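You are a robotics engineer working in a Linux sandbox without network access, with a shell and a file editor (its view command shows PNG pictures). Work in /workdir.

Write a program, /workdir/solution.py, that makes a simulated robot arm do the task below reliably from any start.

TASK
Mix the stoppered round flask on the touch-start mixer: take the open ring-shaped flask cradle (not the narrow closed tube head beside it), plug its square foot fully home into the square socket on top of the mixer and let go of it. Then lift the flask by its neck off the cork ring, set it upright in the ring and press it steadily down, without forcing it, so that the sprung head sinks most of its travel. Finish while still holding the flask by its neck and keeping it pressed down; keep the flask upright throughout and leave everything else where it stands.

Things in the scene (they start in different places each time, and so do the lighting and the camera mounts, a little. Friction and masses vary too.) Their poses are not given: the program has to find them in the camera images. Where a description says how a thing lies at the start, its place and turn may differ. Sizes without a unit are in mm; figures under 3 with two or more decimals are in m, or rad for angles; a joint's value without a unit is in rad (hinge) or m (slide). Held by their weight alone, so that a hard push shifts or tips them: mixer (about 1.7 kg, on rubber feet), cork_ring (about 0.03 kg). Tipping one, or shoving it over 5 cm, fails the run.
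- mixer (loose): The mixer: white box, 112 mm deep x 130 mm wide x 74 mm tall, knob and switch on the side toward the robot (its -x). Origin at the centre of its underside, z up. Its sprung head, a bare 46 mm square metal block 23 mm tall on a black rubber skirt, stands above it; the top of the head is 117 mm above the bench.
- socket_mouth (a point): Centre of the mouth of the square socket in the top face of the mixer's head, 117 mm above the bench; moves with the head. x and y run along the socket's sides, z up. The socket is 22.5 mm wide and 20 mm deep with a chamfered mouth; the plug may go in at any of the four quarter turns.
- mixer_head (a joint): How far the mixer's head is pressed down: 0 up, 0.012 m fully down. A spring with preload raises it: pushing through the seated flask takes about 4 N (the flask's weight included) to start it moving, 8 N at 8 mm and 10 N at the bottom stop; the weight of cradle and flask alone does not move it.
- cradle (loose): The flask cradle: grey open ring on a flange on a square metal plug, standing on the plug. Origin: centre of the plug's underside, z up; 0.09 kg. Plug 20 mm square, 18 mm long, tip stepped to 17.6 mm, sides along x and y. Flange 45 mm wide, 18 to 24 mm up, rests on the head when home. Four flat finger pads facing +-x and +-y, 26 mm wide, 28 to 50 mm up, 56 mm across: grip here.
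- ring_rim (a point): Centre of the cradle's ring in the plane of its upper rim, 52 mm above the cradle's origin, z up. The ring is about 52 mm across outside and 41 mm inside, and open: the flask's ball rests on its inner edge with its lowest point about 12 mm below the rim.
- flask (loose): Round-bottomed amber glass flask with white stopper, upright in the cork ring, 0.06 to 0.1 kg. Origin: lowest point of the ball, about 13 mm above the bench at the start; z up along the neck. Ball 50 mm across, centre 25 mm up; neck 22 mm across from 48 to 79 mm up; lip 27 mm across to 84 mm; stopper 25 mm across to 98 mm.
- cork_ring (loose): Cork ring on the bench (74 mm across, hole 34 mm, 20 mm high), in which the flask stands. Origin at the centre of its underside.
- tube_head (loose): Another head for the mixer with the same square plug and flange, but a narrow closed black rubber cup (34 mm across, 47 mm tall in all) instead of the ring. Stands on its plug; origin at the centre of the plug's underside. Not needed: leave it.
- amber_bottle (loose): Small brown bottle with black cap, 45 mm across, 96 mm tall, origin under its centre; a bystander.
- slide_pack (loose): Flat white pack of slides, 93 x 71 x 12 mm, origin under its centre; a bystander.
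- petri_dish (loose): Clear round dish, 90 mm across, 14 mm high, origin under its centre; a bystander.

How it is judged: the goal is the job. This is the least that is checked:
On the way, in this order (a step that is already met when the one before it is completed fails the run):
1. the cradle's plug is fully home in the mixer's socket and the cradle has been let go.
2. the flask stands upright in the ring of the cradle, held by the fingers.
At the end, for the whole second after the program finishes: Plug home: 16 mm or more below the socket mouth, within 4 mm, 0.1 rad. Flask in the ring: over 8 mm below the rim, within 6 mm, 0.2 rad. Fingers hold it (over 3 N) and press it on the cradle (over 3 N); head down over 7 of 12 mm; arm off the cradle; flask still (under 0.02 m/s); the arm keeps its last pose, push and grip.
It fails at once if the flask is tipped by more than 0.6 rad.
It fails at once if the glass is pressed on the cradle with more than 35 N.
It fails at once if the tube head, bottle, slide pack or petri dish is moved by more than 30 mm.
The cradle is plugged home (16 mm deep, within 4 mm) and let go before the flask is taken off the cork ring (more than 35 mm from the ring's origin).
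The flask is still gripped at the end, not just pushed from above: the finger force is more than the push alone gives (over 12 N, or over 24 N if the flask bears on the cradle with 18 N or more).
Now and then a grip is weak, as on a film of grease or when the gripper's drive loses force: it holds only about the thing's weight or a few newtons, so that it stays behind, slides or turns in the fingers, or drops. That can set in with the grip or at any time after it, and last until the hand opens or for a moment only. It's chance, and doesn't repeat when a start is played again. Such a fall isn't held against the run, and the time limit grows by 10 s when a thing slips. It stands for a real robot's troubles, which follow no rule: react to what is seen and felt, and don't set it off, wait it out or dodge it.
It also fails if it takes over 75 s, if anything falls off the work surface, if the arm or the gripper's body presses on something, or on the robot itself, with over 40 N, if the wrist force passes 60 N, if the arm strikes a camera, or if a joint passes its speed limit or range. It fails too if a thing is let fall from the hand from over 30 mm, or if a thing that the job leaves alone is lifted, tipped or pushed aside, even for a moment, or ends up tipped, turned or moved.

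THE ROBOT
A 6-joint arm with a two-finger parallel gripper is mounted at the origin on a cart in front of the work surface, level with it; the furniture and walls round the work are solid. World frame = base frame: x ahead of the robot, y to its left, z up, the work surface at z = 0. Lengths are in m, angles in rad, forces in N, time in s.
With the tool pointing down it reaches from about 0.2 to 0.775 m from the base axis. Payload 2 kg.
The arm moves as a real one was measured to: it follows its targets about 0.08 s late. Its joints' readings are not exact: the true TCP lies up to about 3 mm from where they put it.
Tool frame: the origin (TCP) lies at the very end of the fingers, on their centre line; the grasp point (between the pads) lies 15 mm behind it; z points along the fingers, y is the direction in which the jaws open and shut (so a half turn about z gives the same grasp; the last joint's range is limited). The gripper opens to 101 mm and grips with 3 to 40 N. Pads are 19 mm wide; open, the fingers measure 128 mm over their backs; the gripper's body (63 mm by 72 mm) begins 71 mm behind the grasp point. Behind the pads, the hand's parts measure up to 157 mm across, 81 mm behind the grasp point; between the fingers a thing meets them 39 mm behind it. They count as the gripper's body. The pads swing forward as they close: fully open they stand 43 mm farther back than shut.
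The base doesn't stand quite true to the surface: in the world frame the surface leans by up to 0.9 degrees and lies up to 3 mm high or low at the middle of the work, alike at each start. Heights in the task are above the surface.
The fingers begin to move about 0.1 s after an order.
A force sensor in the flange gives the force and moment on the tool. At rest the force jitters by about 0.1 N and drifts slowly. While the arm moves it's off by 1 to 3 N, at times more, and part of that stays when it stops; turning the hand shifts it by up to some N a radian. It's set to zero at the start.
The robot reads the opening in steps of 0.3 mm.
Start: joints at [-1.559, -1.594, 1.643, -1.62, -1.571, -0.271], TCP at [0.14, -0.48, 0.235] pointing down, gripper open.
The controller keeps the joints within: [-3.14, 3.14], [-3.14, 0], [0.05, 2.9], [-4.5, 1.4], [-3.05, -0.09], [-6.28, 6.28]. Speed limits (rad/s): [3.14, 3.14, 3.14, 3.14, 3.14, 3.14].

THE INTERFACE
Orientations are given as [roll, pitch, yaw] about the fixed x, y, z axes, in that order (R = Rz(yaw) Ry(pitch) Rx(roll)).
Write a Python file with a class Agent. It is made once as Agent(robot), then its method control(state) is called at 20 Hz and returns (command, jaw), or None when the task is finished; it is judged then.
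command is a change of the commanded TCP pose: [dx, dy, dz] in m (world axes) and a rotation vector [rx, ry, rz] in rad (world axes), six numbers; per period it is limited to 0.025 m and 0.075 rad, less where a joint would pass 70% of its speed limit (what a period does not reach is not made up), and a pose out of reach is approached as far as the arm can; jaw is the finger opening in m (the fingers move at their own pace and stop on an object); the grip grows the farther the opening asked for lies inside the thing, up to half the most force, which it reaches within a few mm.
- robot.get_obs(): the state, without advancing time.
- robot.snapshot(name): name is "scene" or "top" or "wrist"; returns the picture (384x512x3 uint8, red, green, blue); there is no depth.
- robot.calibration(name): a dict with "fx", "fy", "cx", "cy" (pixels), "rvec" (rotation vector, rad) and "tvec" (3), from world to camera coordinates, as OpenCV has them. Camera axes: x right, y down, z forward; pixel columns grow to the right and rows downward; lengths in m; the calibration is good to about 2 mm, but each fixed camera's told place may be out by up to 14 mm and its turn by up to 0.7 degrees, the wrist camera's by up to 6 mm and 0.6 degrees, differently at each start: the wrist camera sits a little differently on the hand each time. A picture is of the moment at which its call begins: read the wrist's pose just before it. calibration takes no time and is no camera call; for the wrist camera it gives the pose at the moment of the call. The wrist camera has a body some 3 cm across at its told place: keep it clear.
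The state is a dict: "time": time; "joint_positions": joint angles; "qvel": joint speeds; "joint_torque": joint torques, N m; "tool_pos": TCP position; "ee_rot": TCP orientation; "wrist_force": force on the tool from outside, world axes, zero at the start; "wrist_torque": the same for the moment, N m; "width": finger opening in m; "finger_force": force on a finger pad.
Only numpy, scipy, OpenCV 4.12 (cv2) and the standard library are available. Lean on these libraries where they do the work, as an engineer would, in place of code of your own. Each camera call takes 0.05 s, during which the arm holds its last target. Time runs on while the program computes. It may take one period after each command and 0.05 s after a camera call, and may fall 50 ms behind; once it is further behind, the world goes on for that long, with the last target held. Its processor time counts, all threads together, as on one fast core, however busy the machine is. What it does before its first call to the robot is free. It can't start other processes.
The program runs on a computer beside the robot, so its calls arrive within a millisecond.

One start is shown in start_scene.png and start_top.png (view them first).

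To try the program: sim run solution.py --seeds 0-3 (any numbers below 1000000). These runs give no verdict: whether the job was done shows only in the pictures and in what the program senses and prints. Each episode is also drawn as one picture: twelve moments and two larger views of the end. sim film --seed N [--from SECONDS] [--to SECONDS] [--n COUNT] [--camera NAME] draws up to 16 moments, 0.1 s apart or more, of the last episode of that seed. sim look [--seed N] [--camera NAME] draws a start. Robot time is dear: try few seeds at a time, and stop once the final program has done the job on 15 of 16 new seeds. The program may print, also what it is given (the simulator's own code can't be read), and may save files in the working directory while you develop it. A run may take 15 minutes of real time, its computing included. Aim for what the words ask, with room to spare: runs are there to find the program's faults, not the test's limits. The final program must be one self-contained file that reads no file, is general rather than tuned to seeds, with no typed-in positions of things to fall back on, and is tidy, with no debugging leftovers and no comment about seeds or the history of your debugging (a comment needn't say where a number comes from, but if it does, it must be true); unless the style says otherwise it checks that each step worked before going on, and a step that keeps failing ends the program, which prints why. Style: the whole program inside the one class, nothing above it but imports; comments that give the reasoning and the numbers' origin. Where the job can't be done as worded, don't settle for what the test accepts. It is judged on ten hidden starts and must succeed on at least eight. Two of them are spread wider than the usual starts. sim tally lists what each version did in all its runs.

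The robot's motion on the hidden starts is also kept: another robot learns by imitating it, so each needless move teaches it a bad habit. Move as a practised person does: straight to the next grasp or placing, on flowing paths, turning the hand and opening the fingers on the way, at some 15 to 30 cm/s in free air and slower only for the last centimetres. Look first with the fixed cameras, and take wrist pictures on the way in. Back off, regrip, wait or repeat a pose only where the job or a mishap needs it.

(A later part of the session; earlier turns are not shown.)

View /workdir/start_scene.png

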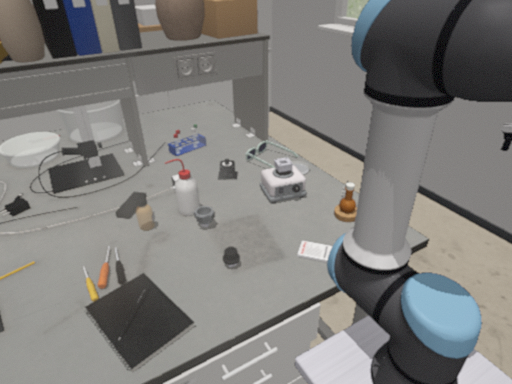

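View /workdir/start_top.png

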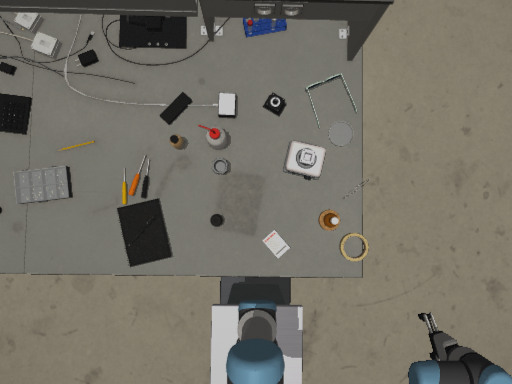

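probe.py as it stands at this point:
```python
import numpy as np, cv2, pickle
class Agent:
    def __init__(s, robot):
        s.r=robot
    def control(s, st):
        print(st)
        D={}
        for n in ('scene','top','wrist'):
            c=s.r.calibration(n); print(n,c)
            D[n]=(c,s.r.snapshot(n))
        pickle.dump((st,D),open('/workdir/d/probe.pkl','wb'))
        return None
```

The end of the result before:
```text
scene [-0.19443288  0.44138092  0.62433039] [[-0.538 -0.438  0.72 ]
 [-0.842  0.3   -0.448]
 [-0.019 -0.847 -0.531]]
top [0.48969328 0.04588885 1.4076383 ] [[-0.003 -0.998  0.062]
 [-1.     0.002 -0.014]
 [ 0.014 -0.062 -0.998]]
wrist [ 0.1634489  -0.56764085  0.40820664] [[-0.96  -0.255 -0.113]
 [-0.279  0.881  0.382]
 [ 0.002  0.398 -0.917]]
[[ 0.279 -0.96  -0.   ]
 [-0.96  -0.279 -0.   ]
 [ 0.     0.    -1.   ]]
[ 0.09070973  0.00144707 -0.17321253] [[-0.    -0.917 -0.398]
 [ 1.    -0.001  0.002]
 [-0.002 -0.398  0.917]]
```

```bash
cd /workdir; python3 -c "
import pickle,numpy as np,cv2
st,D=pickle.load(open('d/probe.pkl','rb'))
c,im=D['top']
Rc=cv2.Rodrigues(c['rvec'])[0]; p=-Rc.T@c['tvec']
for n,(u,v,z) in dict(cr=(130+83/1.5,70+200/1.5,.05),mx=(130+217/1.5,70+152/1.5,.117),fl=(130+266/1.5,70+245/1.5,.111)).items():
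    d=Rc.T@np.array([(u-c['cx'])/c['fx'],(v-c['cy'])/c['fy'],1]); print(n,p+d*(z-p[2])/d[2])
cv2.imwrite('d/z.png',np.vstack([cv2.resize(im[130:260,160:340,::-1],None,fx=6,fy=6,interpolation=cv2.INTER_CUBIC),cv2.resize(D['scene'][1][160:290,140:320,::-1],None,fx=6,fy=6,interpolation=cv2.INTER_CUBIC)]))
"
```

View /workdir/d/z.png

```text
cr [0.52071144 0.27833849 0.05      ]
mx [ 0.62125746 -0.01883756  0.117     ]
fl [ 0.42218019 -0.12281595  0.111     ]
```

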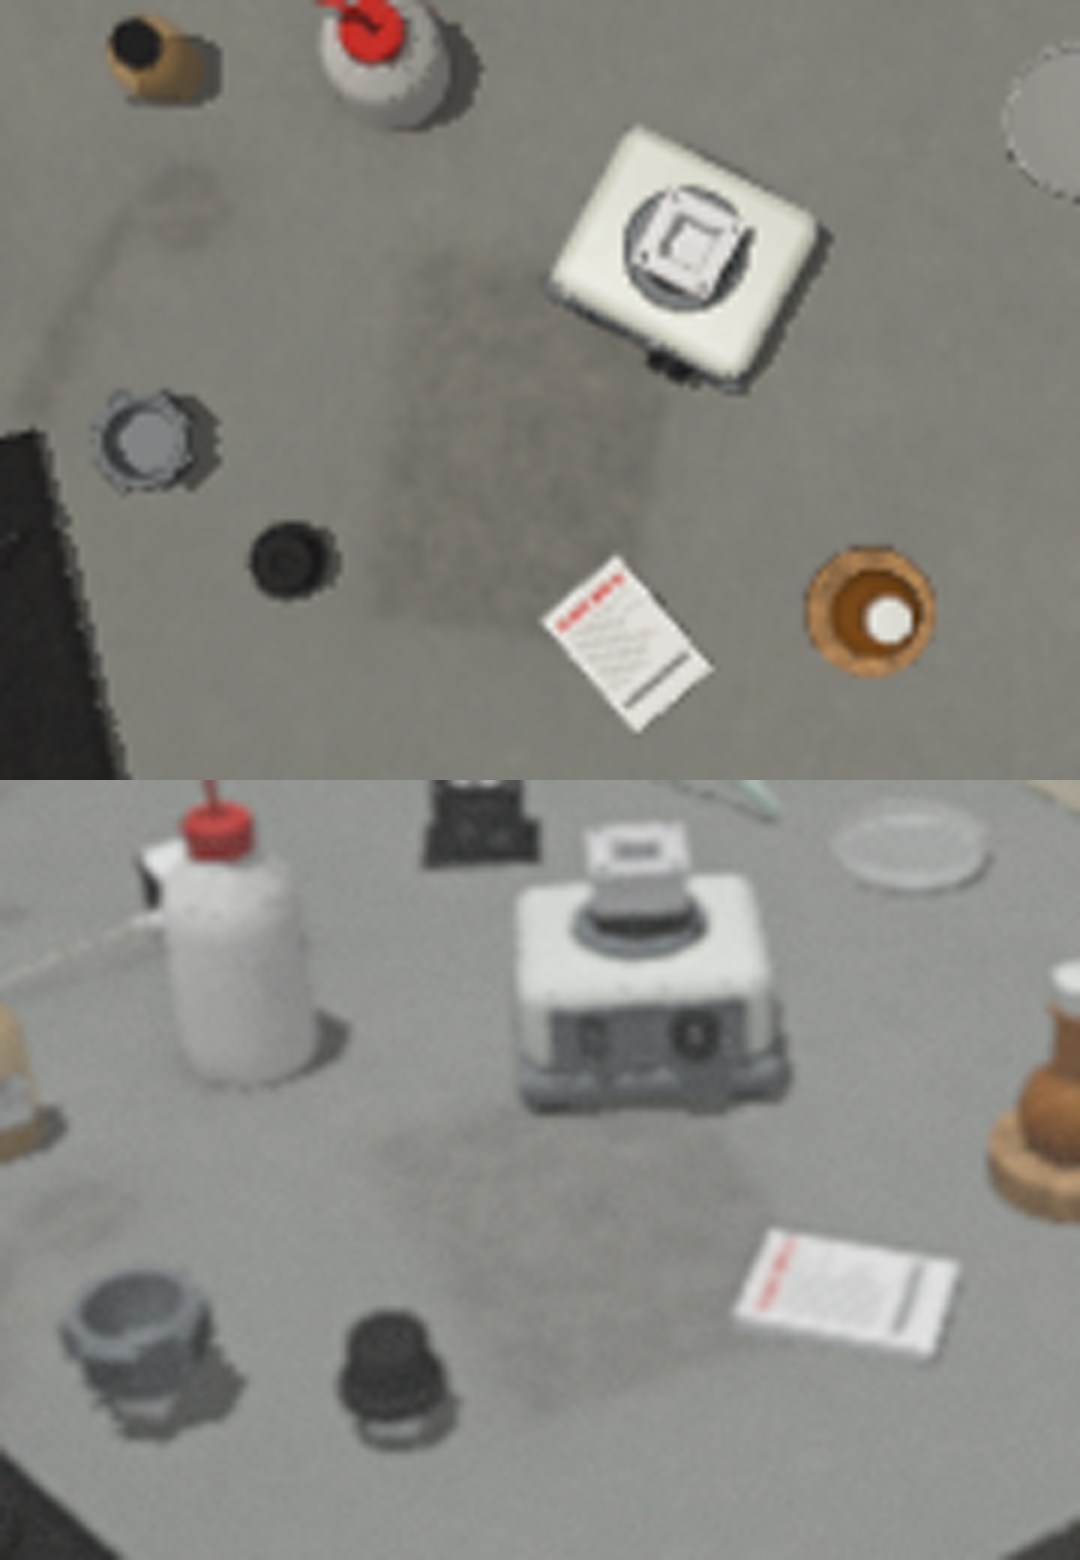

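```bash
cd /workdir; cat > probe.py <<'E'
import numpy as np, cv2, pickle
from scipy.spatial.transform import Rotation as R
class Agent:
    def __init__(s, robot):
        s.r=robot; s.g=s.run(); s.D=[]; s.L=[]
    def snap(s,tag):
        st=s.r.get_obs(); c=s.r.calibration('wrist'); s.D.append((tag,st,c,s.r.snapshot('wrist')))
    def go(s,p,yaw,jaw,v=.25,tag=None,settle=6):
        p0=s.p.copy(); y0=s.y; p=np.array(p)
        n=int(max(np.linalg.norm(p-p0)/v*1.5,abs(yaw-y0)/1.2*1.5,.3)*20)
        for i in range(1,n+1):
            t=i/n; t=t*t*(3-2*t); q=p0+(p-p0)*t; y=y0+(yaw-y0)*t
            c=np.r_[q-s.p,0,0,y-s.y]; s.p=q; s.y=y
            if tag and i%6==0: s.snap(tag+'_mv')
            yield c,jaw
        for i in range(settle): yield np.zeros(6),jaw
        if tag: s.snap(tag)
    def run(s):
        s.p=s.st['tool_pos'].copy(); s.y=s.st['ee_rot'][2]
        h=-np.pi/2
        yield from s.go([.42,-.16,.2],h,.101,tag='fl')
        yield from s.go([.42,-.125,.13],h,.101,tag='fl2')
        yield from s.go([.6,-.04,.2],h,.101,tag='mx')
        yield from s.go([.62,-.02,.14],h,.101,tag='mx2')
        yield from s.go([.62,-.02,.14],0,.101,tag='mx3')
        yield from s.go([.52,.24,.2],h,.101,tag='cr')
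        yield from s.go([.52,.278,.09],h,.101,tag='cr2')
        yield from s.go([.52,.278,.09],0,.101,tag='cr3')
        yield from s.go([.5,.12,.12],0,.101)
        for w in (.08,.056,.04,.022,0):
            yield from s.go([.5,.12,.12],0,w,tag='w',settle=8)
        s.D.append(('scene',s.r.get_obs(),s.r.calibration('scene'),s.r.snapshot('scene')))
        pickle.dump((s.D,s.L),open('/workdir/d/probe2.pkl','wb'))
    def control(s, st):
        s.st=st; s.L.append((st,getattr(s,'p',None)))
        return next(s.g,None)
E
sim run probe.py --seeds 0
python3 -c "
import pickle,numpy as np,cv2
D,L=pickle.load(open('d/probe2.pkl','rb'))
S=[d for d in D if not d[0].endswith('mv')]
for d in S: print(d[0],d[1]['time'],d[1]['tool_pos'],d[1]['width'],d[1]['finger_force'],d[1]['wrist_force'].round(1))
ims=[d[3][:,:,::-1] for d in S]
cv2.imwrite('d/z.png',np.vstack([np.hstack(ims[i*3:i*3+3]) for i in range(3)]))
cv2.imwrite('d/z2.png',np.vstack([np.hstack([cv2.resize((255*(x/255)**.5).astype('u1')[130:,100:420],None,fx=2,fy=2,interpolation=cv2.INTER_CUBIC) for x in ims[8+i*3:8+i*3+3]]) for i in range(2)]))
"
```

View /workdir/d/z.png

View /workdir/d/z2.png

```text
seed 0: ran (22.2 s)
  peaks (forces smoothed over 0.04 s; joint_speed as a share of its limit): {'wrist_N': 2.75, 'joint_speed': 0.49}
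seed 0 drawn, picture: /workdir/pics/film_2_0.png
1 run
fl 3.25 [ 0.42000599 -0.15998838  0.1999974 ] 0.10082 0.0 [ 1.7 -0.6 -0.3]
fl2 4.1 [ 0.42000073 -0.12498125  0.12998671] 0.10082 0.0 [ 1.1 -0.3  0.2]
mx 5.9 [ 0.60000158 -0.039991    0.19999006] 0.10082 0.0 [ 1.3 -0.7 -0.3]
mx2 6.65 [ 0.61999444 -0.01998744  0.13996271] 0.10082 0.0 [ 1.1 -0.4  0.1]
mx3 9.25 [ 0.6199983  -0.01999593  0.13999569] 0.10082 0.0 [-7.2 -3.5  0.3]
cr 11.85 [0.5200002  0.2400076  0.20000249] 0.10082 0.0 [ 1.6 -0.8  0. ]
cr2 12.95 [0.51999188 0.27800282 0.08997448] 0.10082 0.0 [ 1.6 -0.3  0.3]
cr3 15.55 [0.52000549 0.27799933 0.08999756] 0.10082 0.0 [-6.6 -3.6 -0. ]
w 17.6 [0.50000028 0.12000196 0.11999459] 0.080088 0.0 [-6.8 -2.8 -0.4]
w 18.4 [0.5000008  0.12000195 0.12000054] 0.055948000000000005 0.0 [-6.5 -2.5 -0.4]
w 19.2 [0.50000028 0.12000196 0.11999459] 0.040044 0.0 [-6.6 -2.7 -0.3]
w 20.0 [0.50000428 0.12000185 0.11999579] 0.021868000000000002 0.0 [-6.6 -2.4 -0.3]
w 20.8 [0.5000008  0.12000195 0.12000054] -0.0 0.0 [-6.5 -2.6 -0.4]
scene 20.85 [0.5000008  0.12000195 0.12000054] -0.0 0.0 [-6.7 -2.6 -0.2]
```

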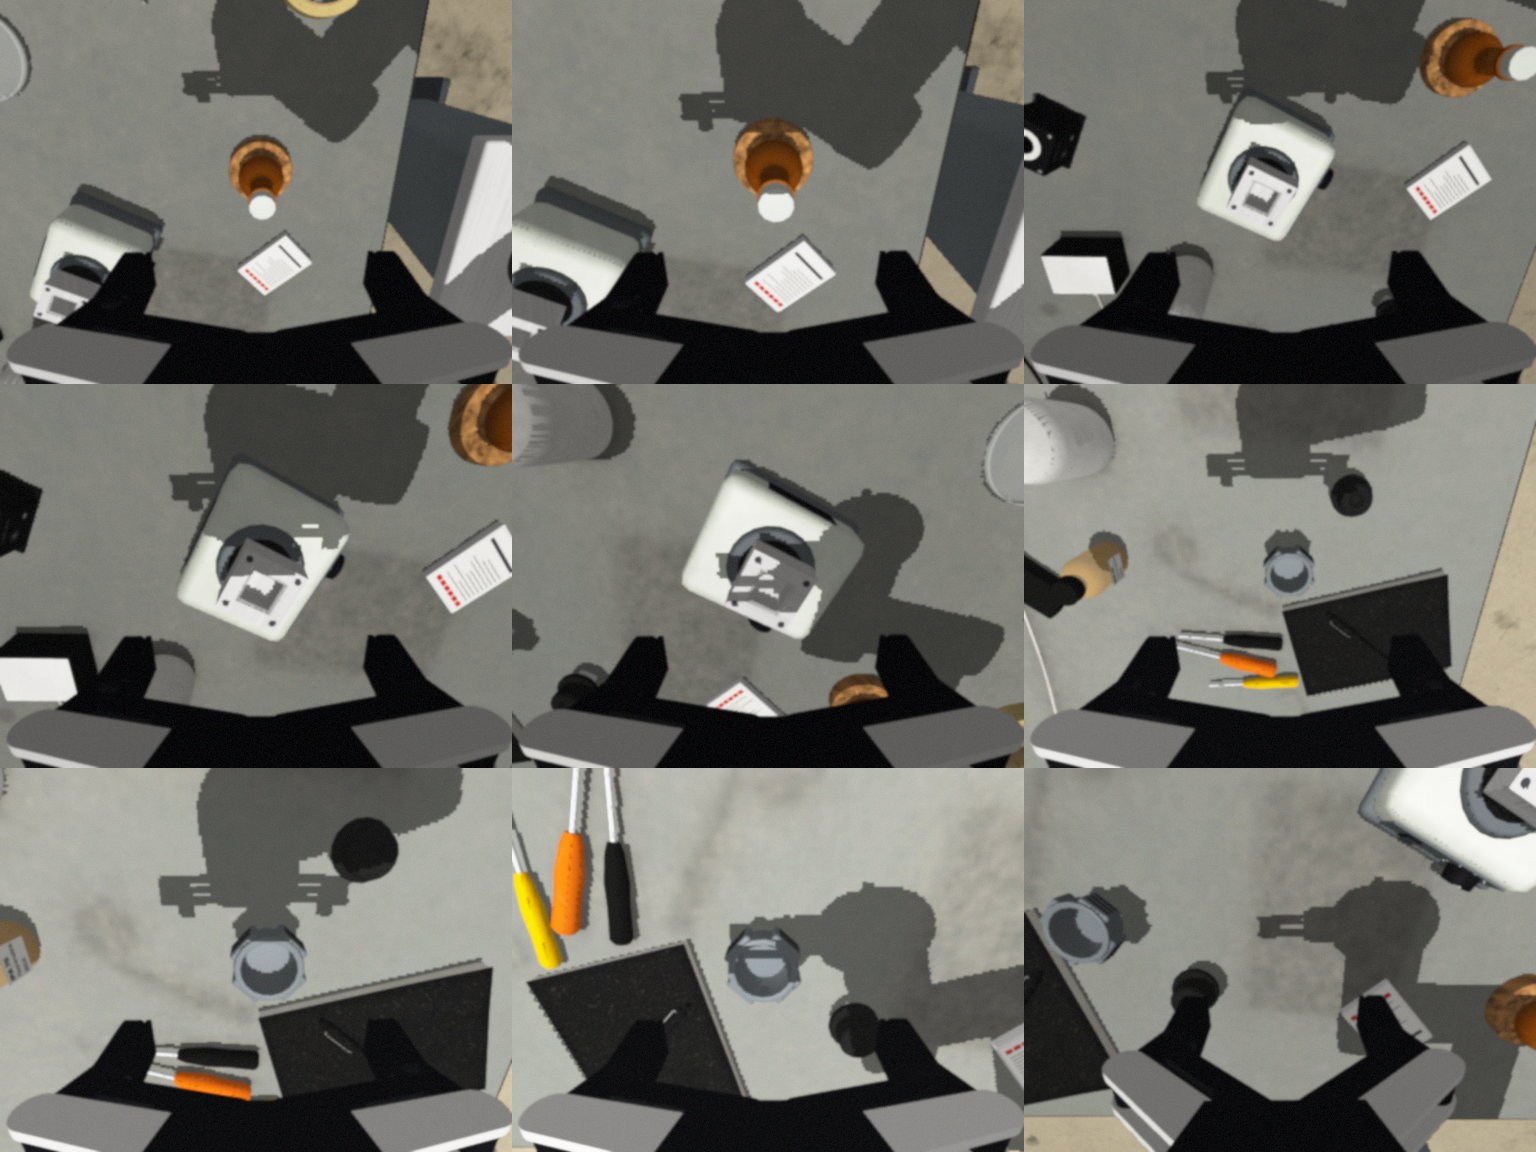

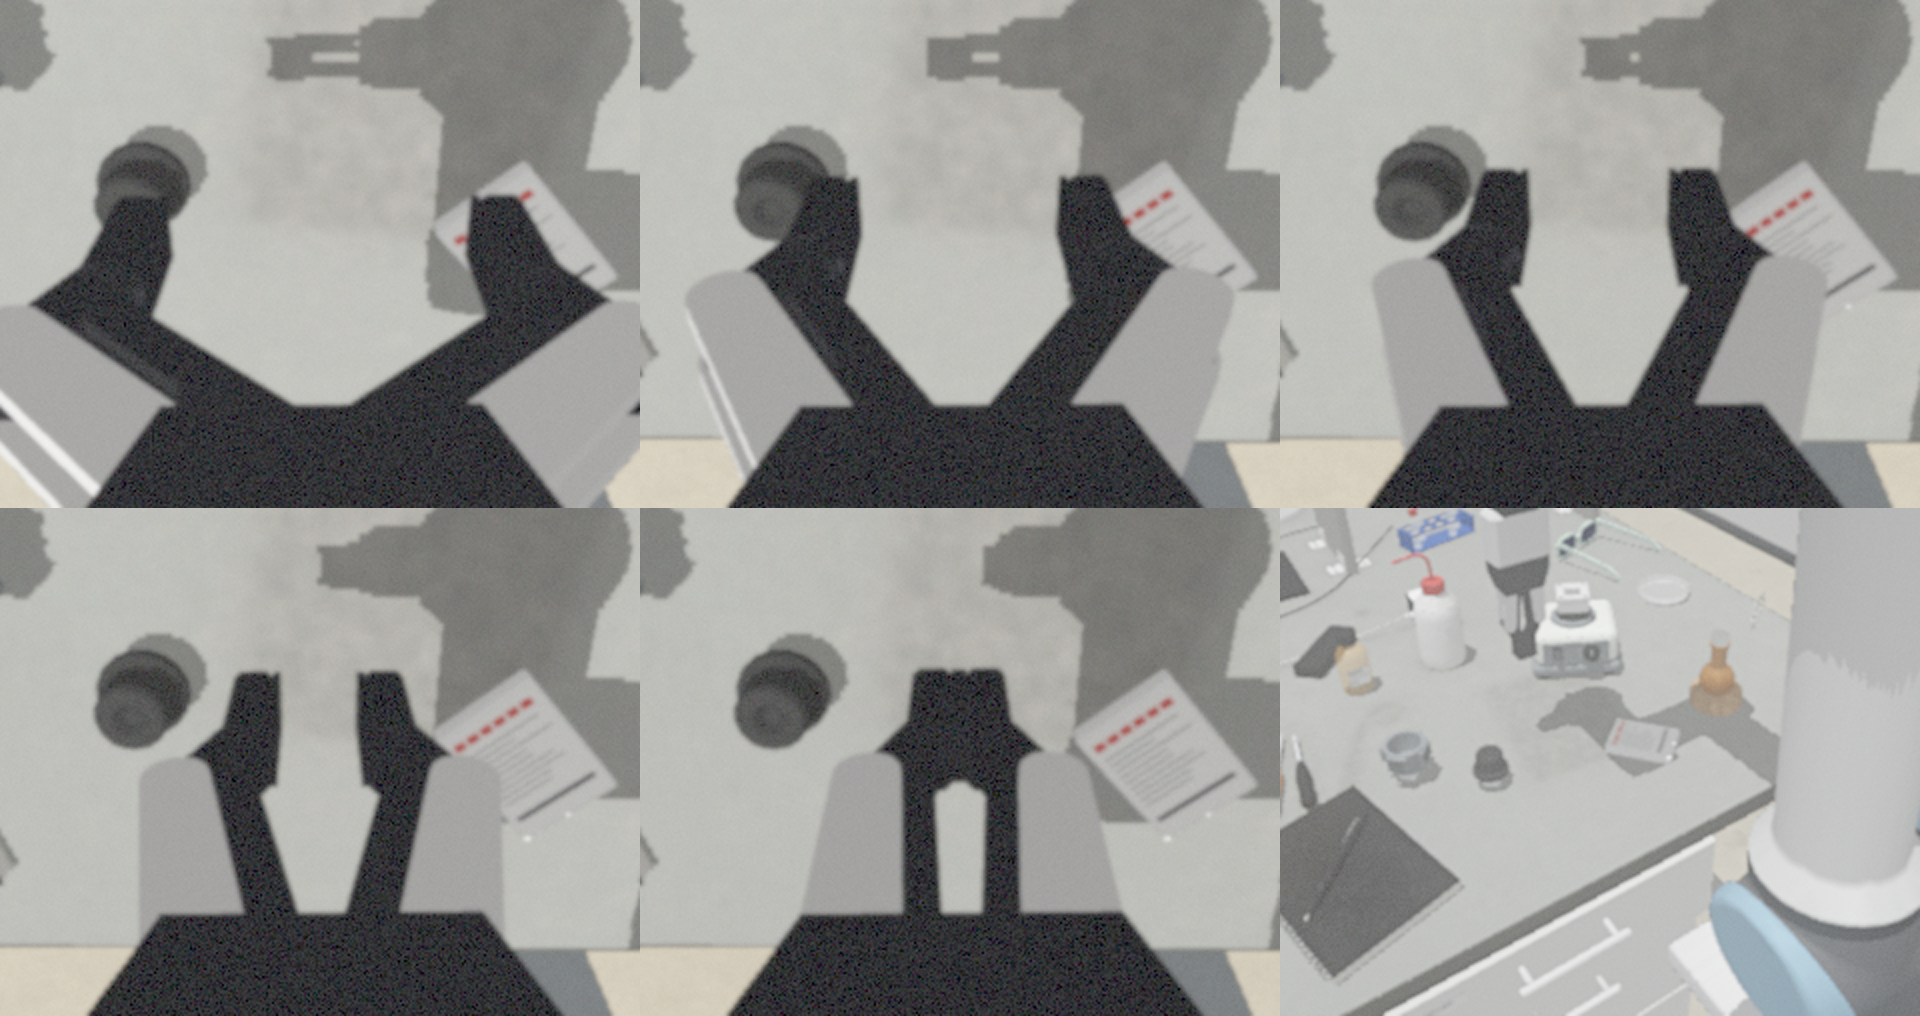

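```bash
cd /workdir; cat > u.py <<'E'
import pickle,numpy as np,cv2
from scipy.spatial.transform import Rotation as R
def proj(c,P):
    X=np.asarray(P)@cv2.Rodrigues(c['rvec'])[0].T+c['tvec']
    return np.stack([c['fx']*X[...,0]/X[...,2]+c['cx'],c['fy']*X[...,1]/X[...,2]+c['cy']],-1)
def crop(im,uv,r,out=480):
    f=out/(2*r); M=np.array([[f,0,out/2-f*uv[0]],[0,f,out/2-f*uv[1]]])
    return cv2.warpAffine(im[:,:,::-1],M,(out,out),flags=cv2.INTER_CUBIC)
def grid(ims,n):
    ims=list(ims)
    while len(ims)%n: ims.append(np.zeros_like(ims[0]))
    return np.vstack([np.hstack(ims[i:i+n]) for i in range(0,len(ims),n)])
E
python3 -c "
from u import *
D,L=pickle.load(open('d/probe2.pkl','rb'))
S={d[0]:d for d in D}
P=dict(cr=[.52,.278,.05],mx=[.62,-.019,.117],fl=[.422,-.123,.08])
cv2.imwrite('d/z.png',grid([crop(S[k][3],proj(S[k][2],P[k[:2]]),60) for k in 'mx mx2 mx3 mx3_mv cr cr2 cr3 cr2_mv fl fl2 fl_mv mx_mv'.split()],4))
"
```

View /workdir/d/z.png

View /workdir/pics/film_2_0.png

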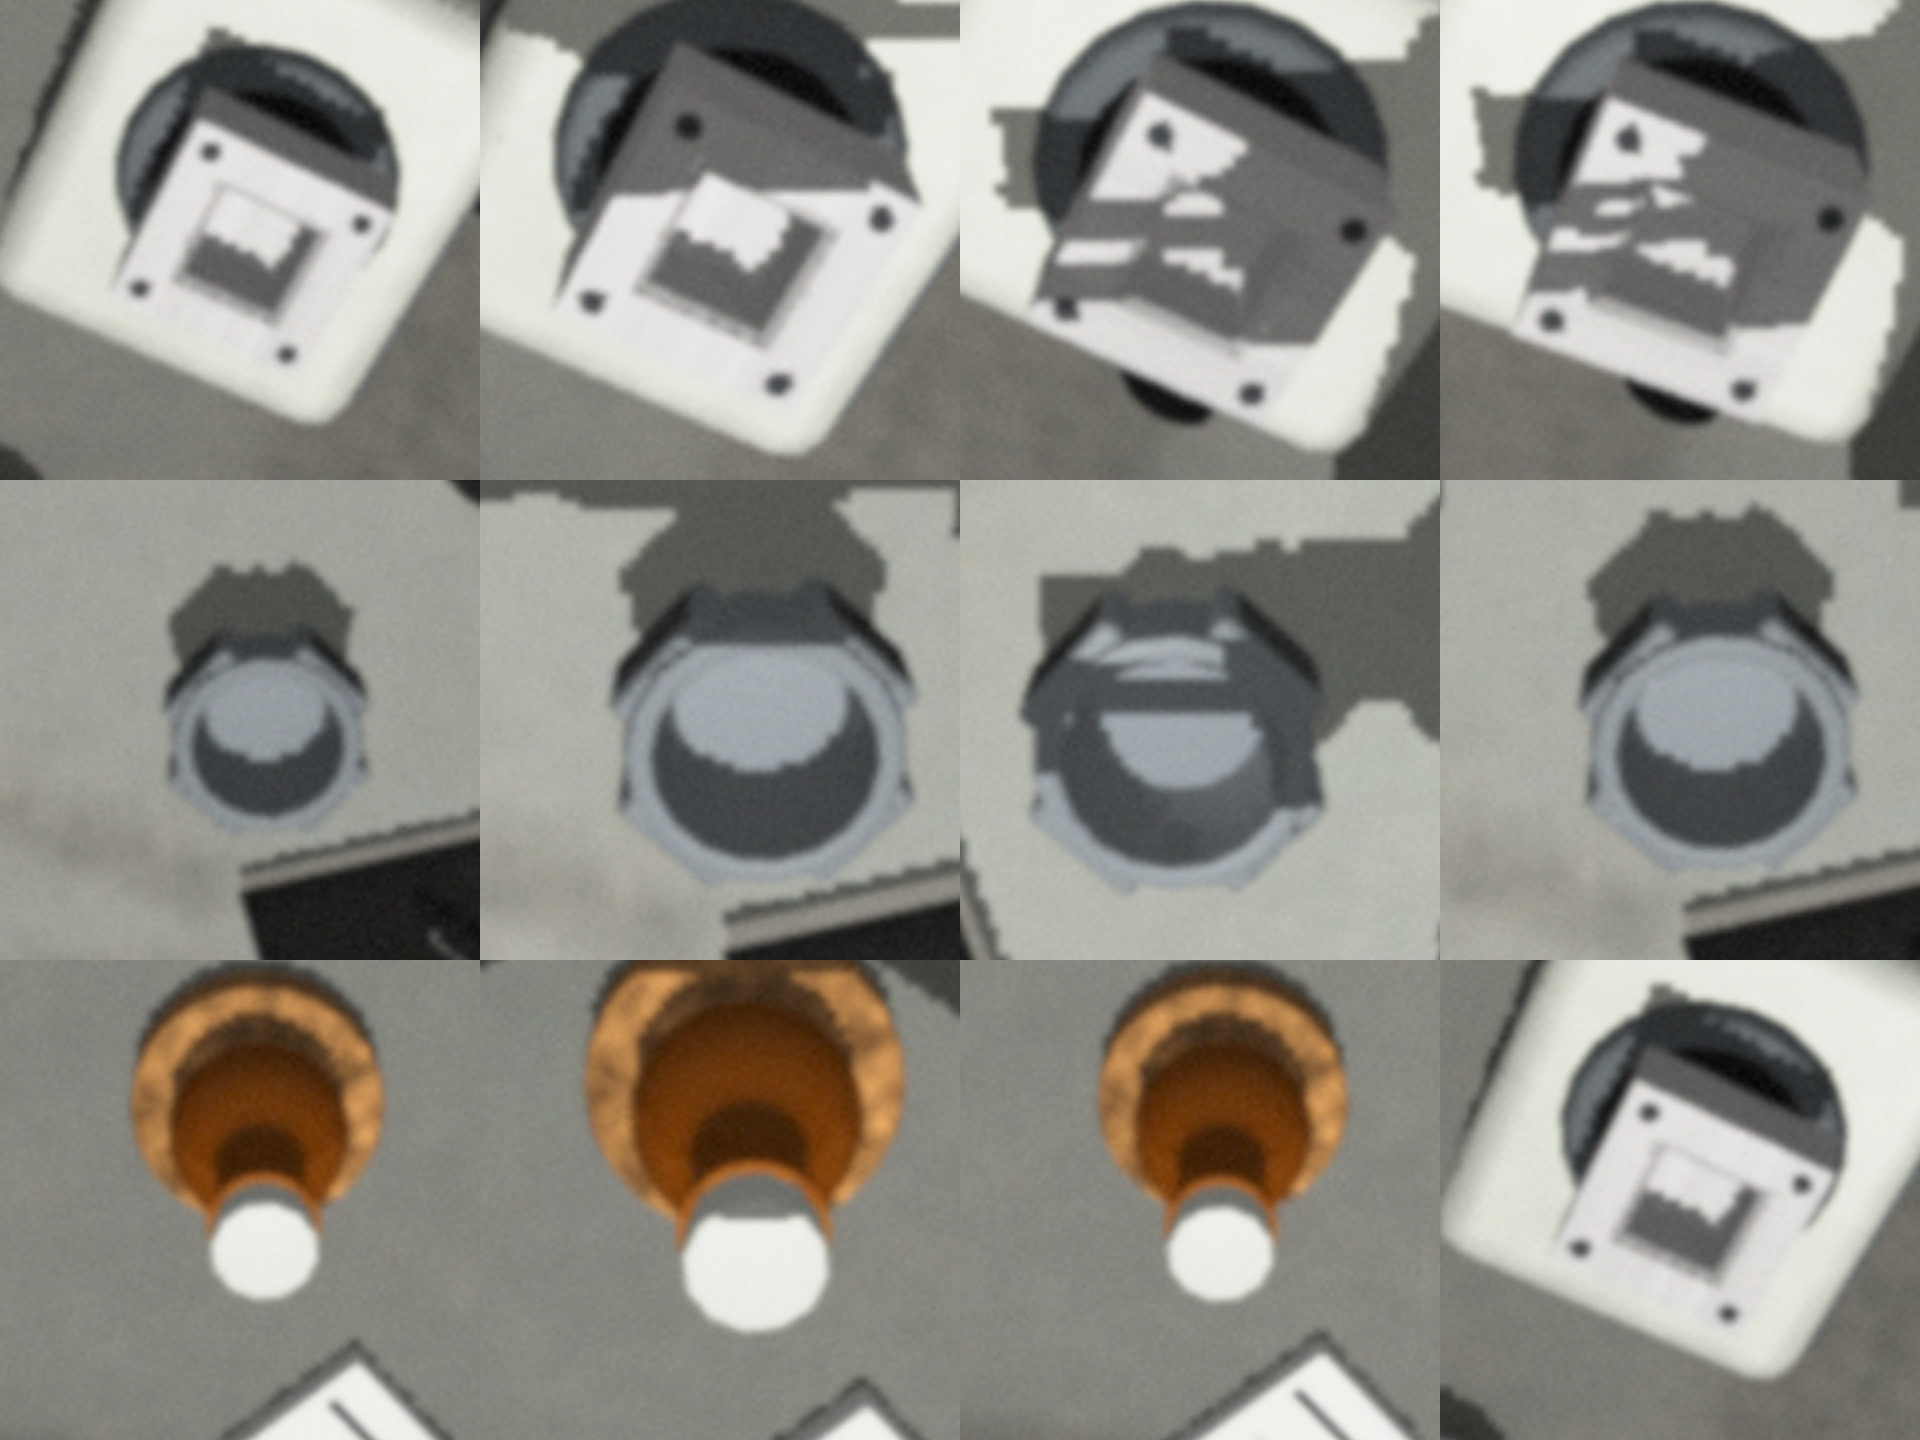

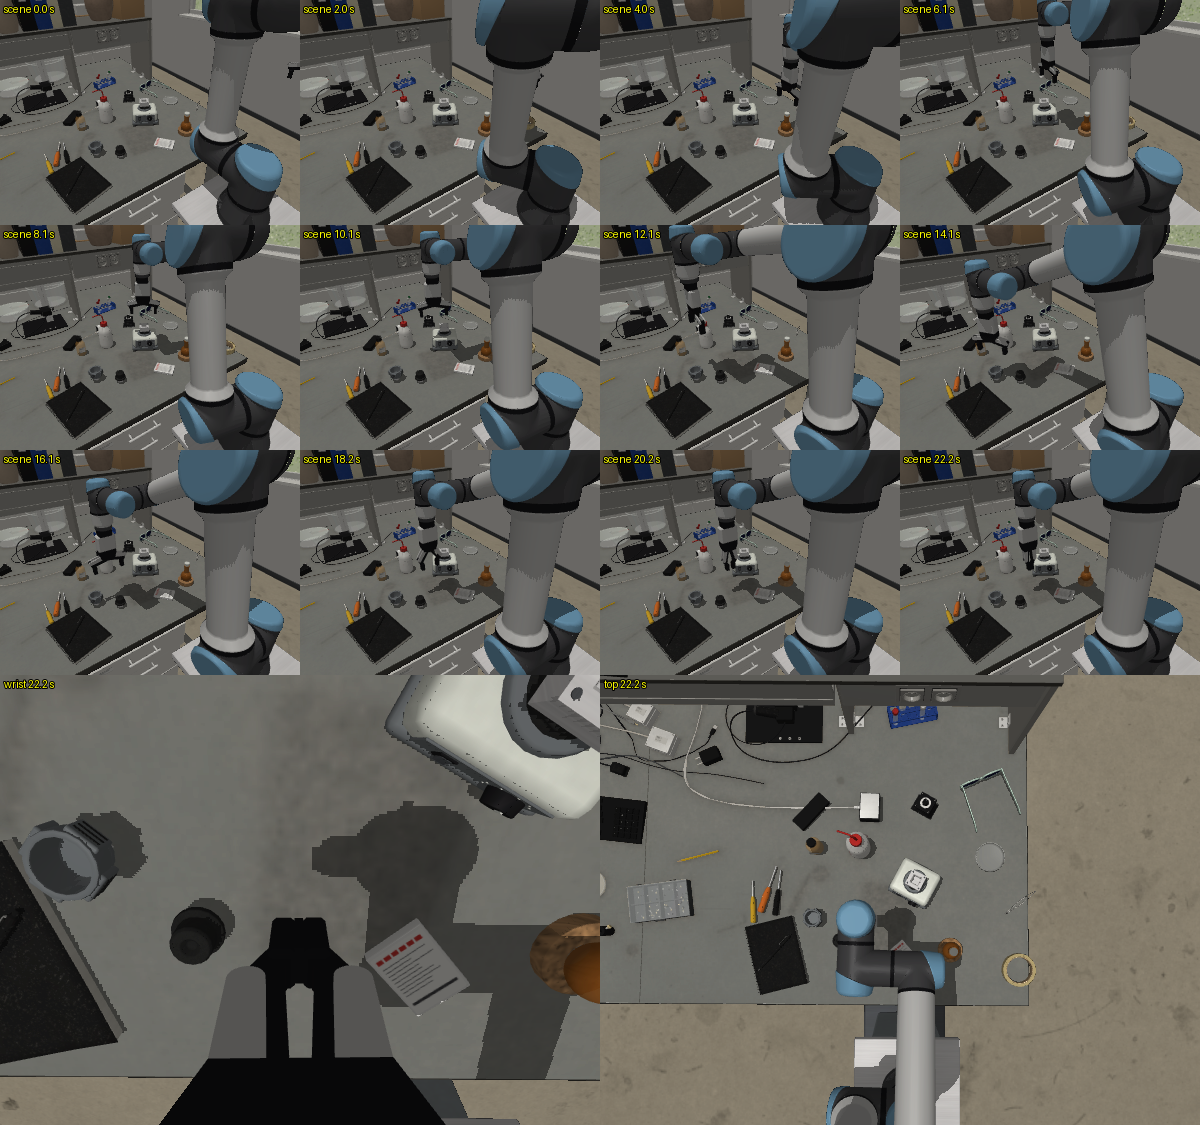

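```bash
cd /workdir; for s in $(seq 24 79); do f=$(sim look --seed $s --camera top | sed 's/picture: //'); mv $f looks/top_$s.png; done; rm pics/look_*; python3 -c "
from u import *
o=[]
for s in (0,2,6,8,11,17,20,23,1,16,21,22):
    im=cv2.imread(f'looks/top_{s}.png')[70:290,130:390].astype('f4')
    g=np.log(cv2.GaussianBlur(im,(0,0),.8)+8); b=g[...,0]-g[...,2]
    b=b-np.median(b)
    o.append(cv2.resize(np.clip(128+b*700,0,255).astype('u1'),None,fx=1.7,fy=1.7))
cv2.imwrite('d/z.png',grid(o,4))
ims=[cv2.imread(f'looks/top_{s}.png')[70:290,130:390] for s in range(24,80)]
cv2.imwrite('d/z2.png',grid(ims,7))
"
```

View /workdir/d/z.png

View /workdir/d/z2.png

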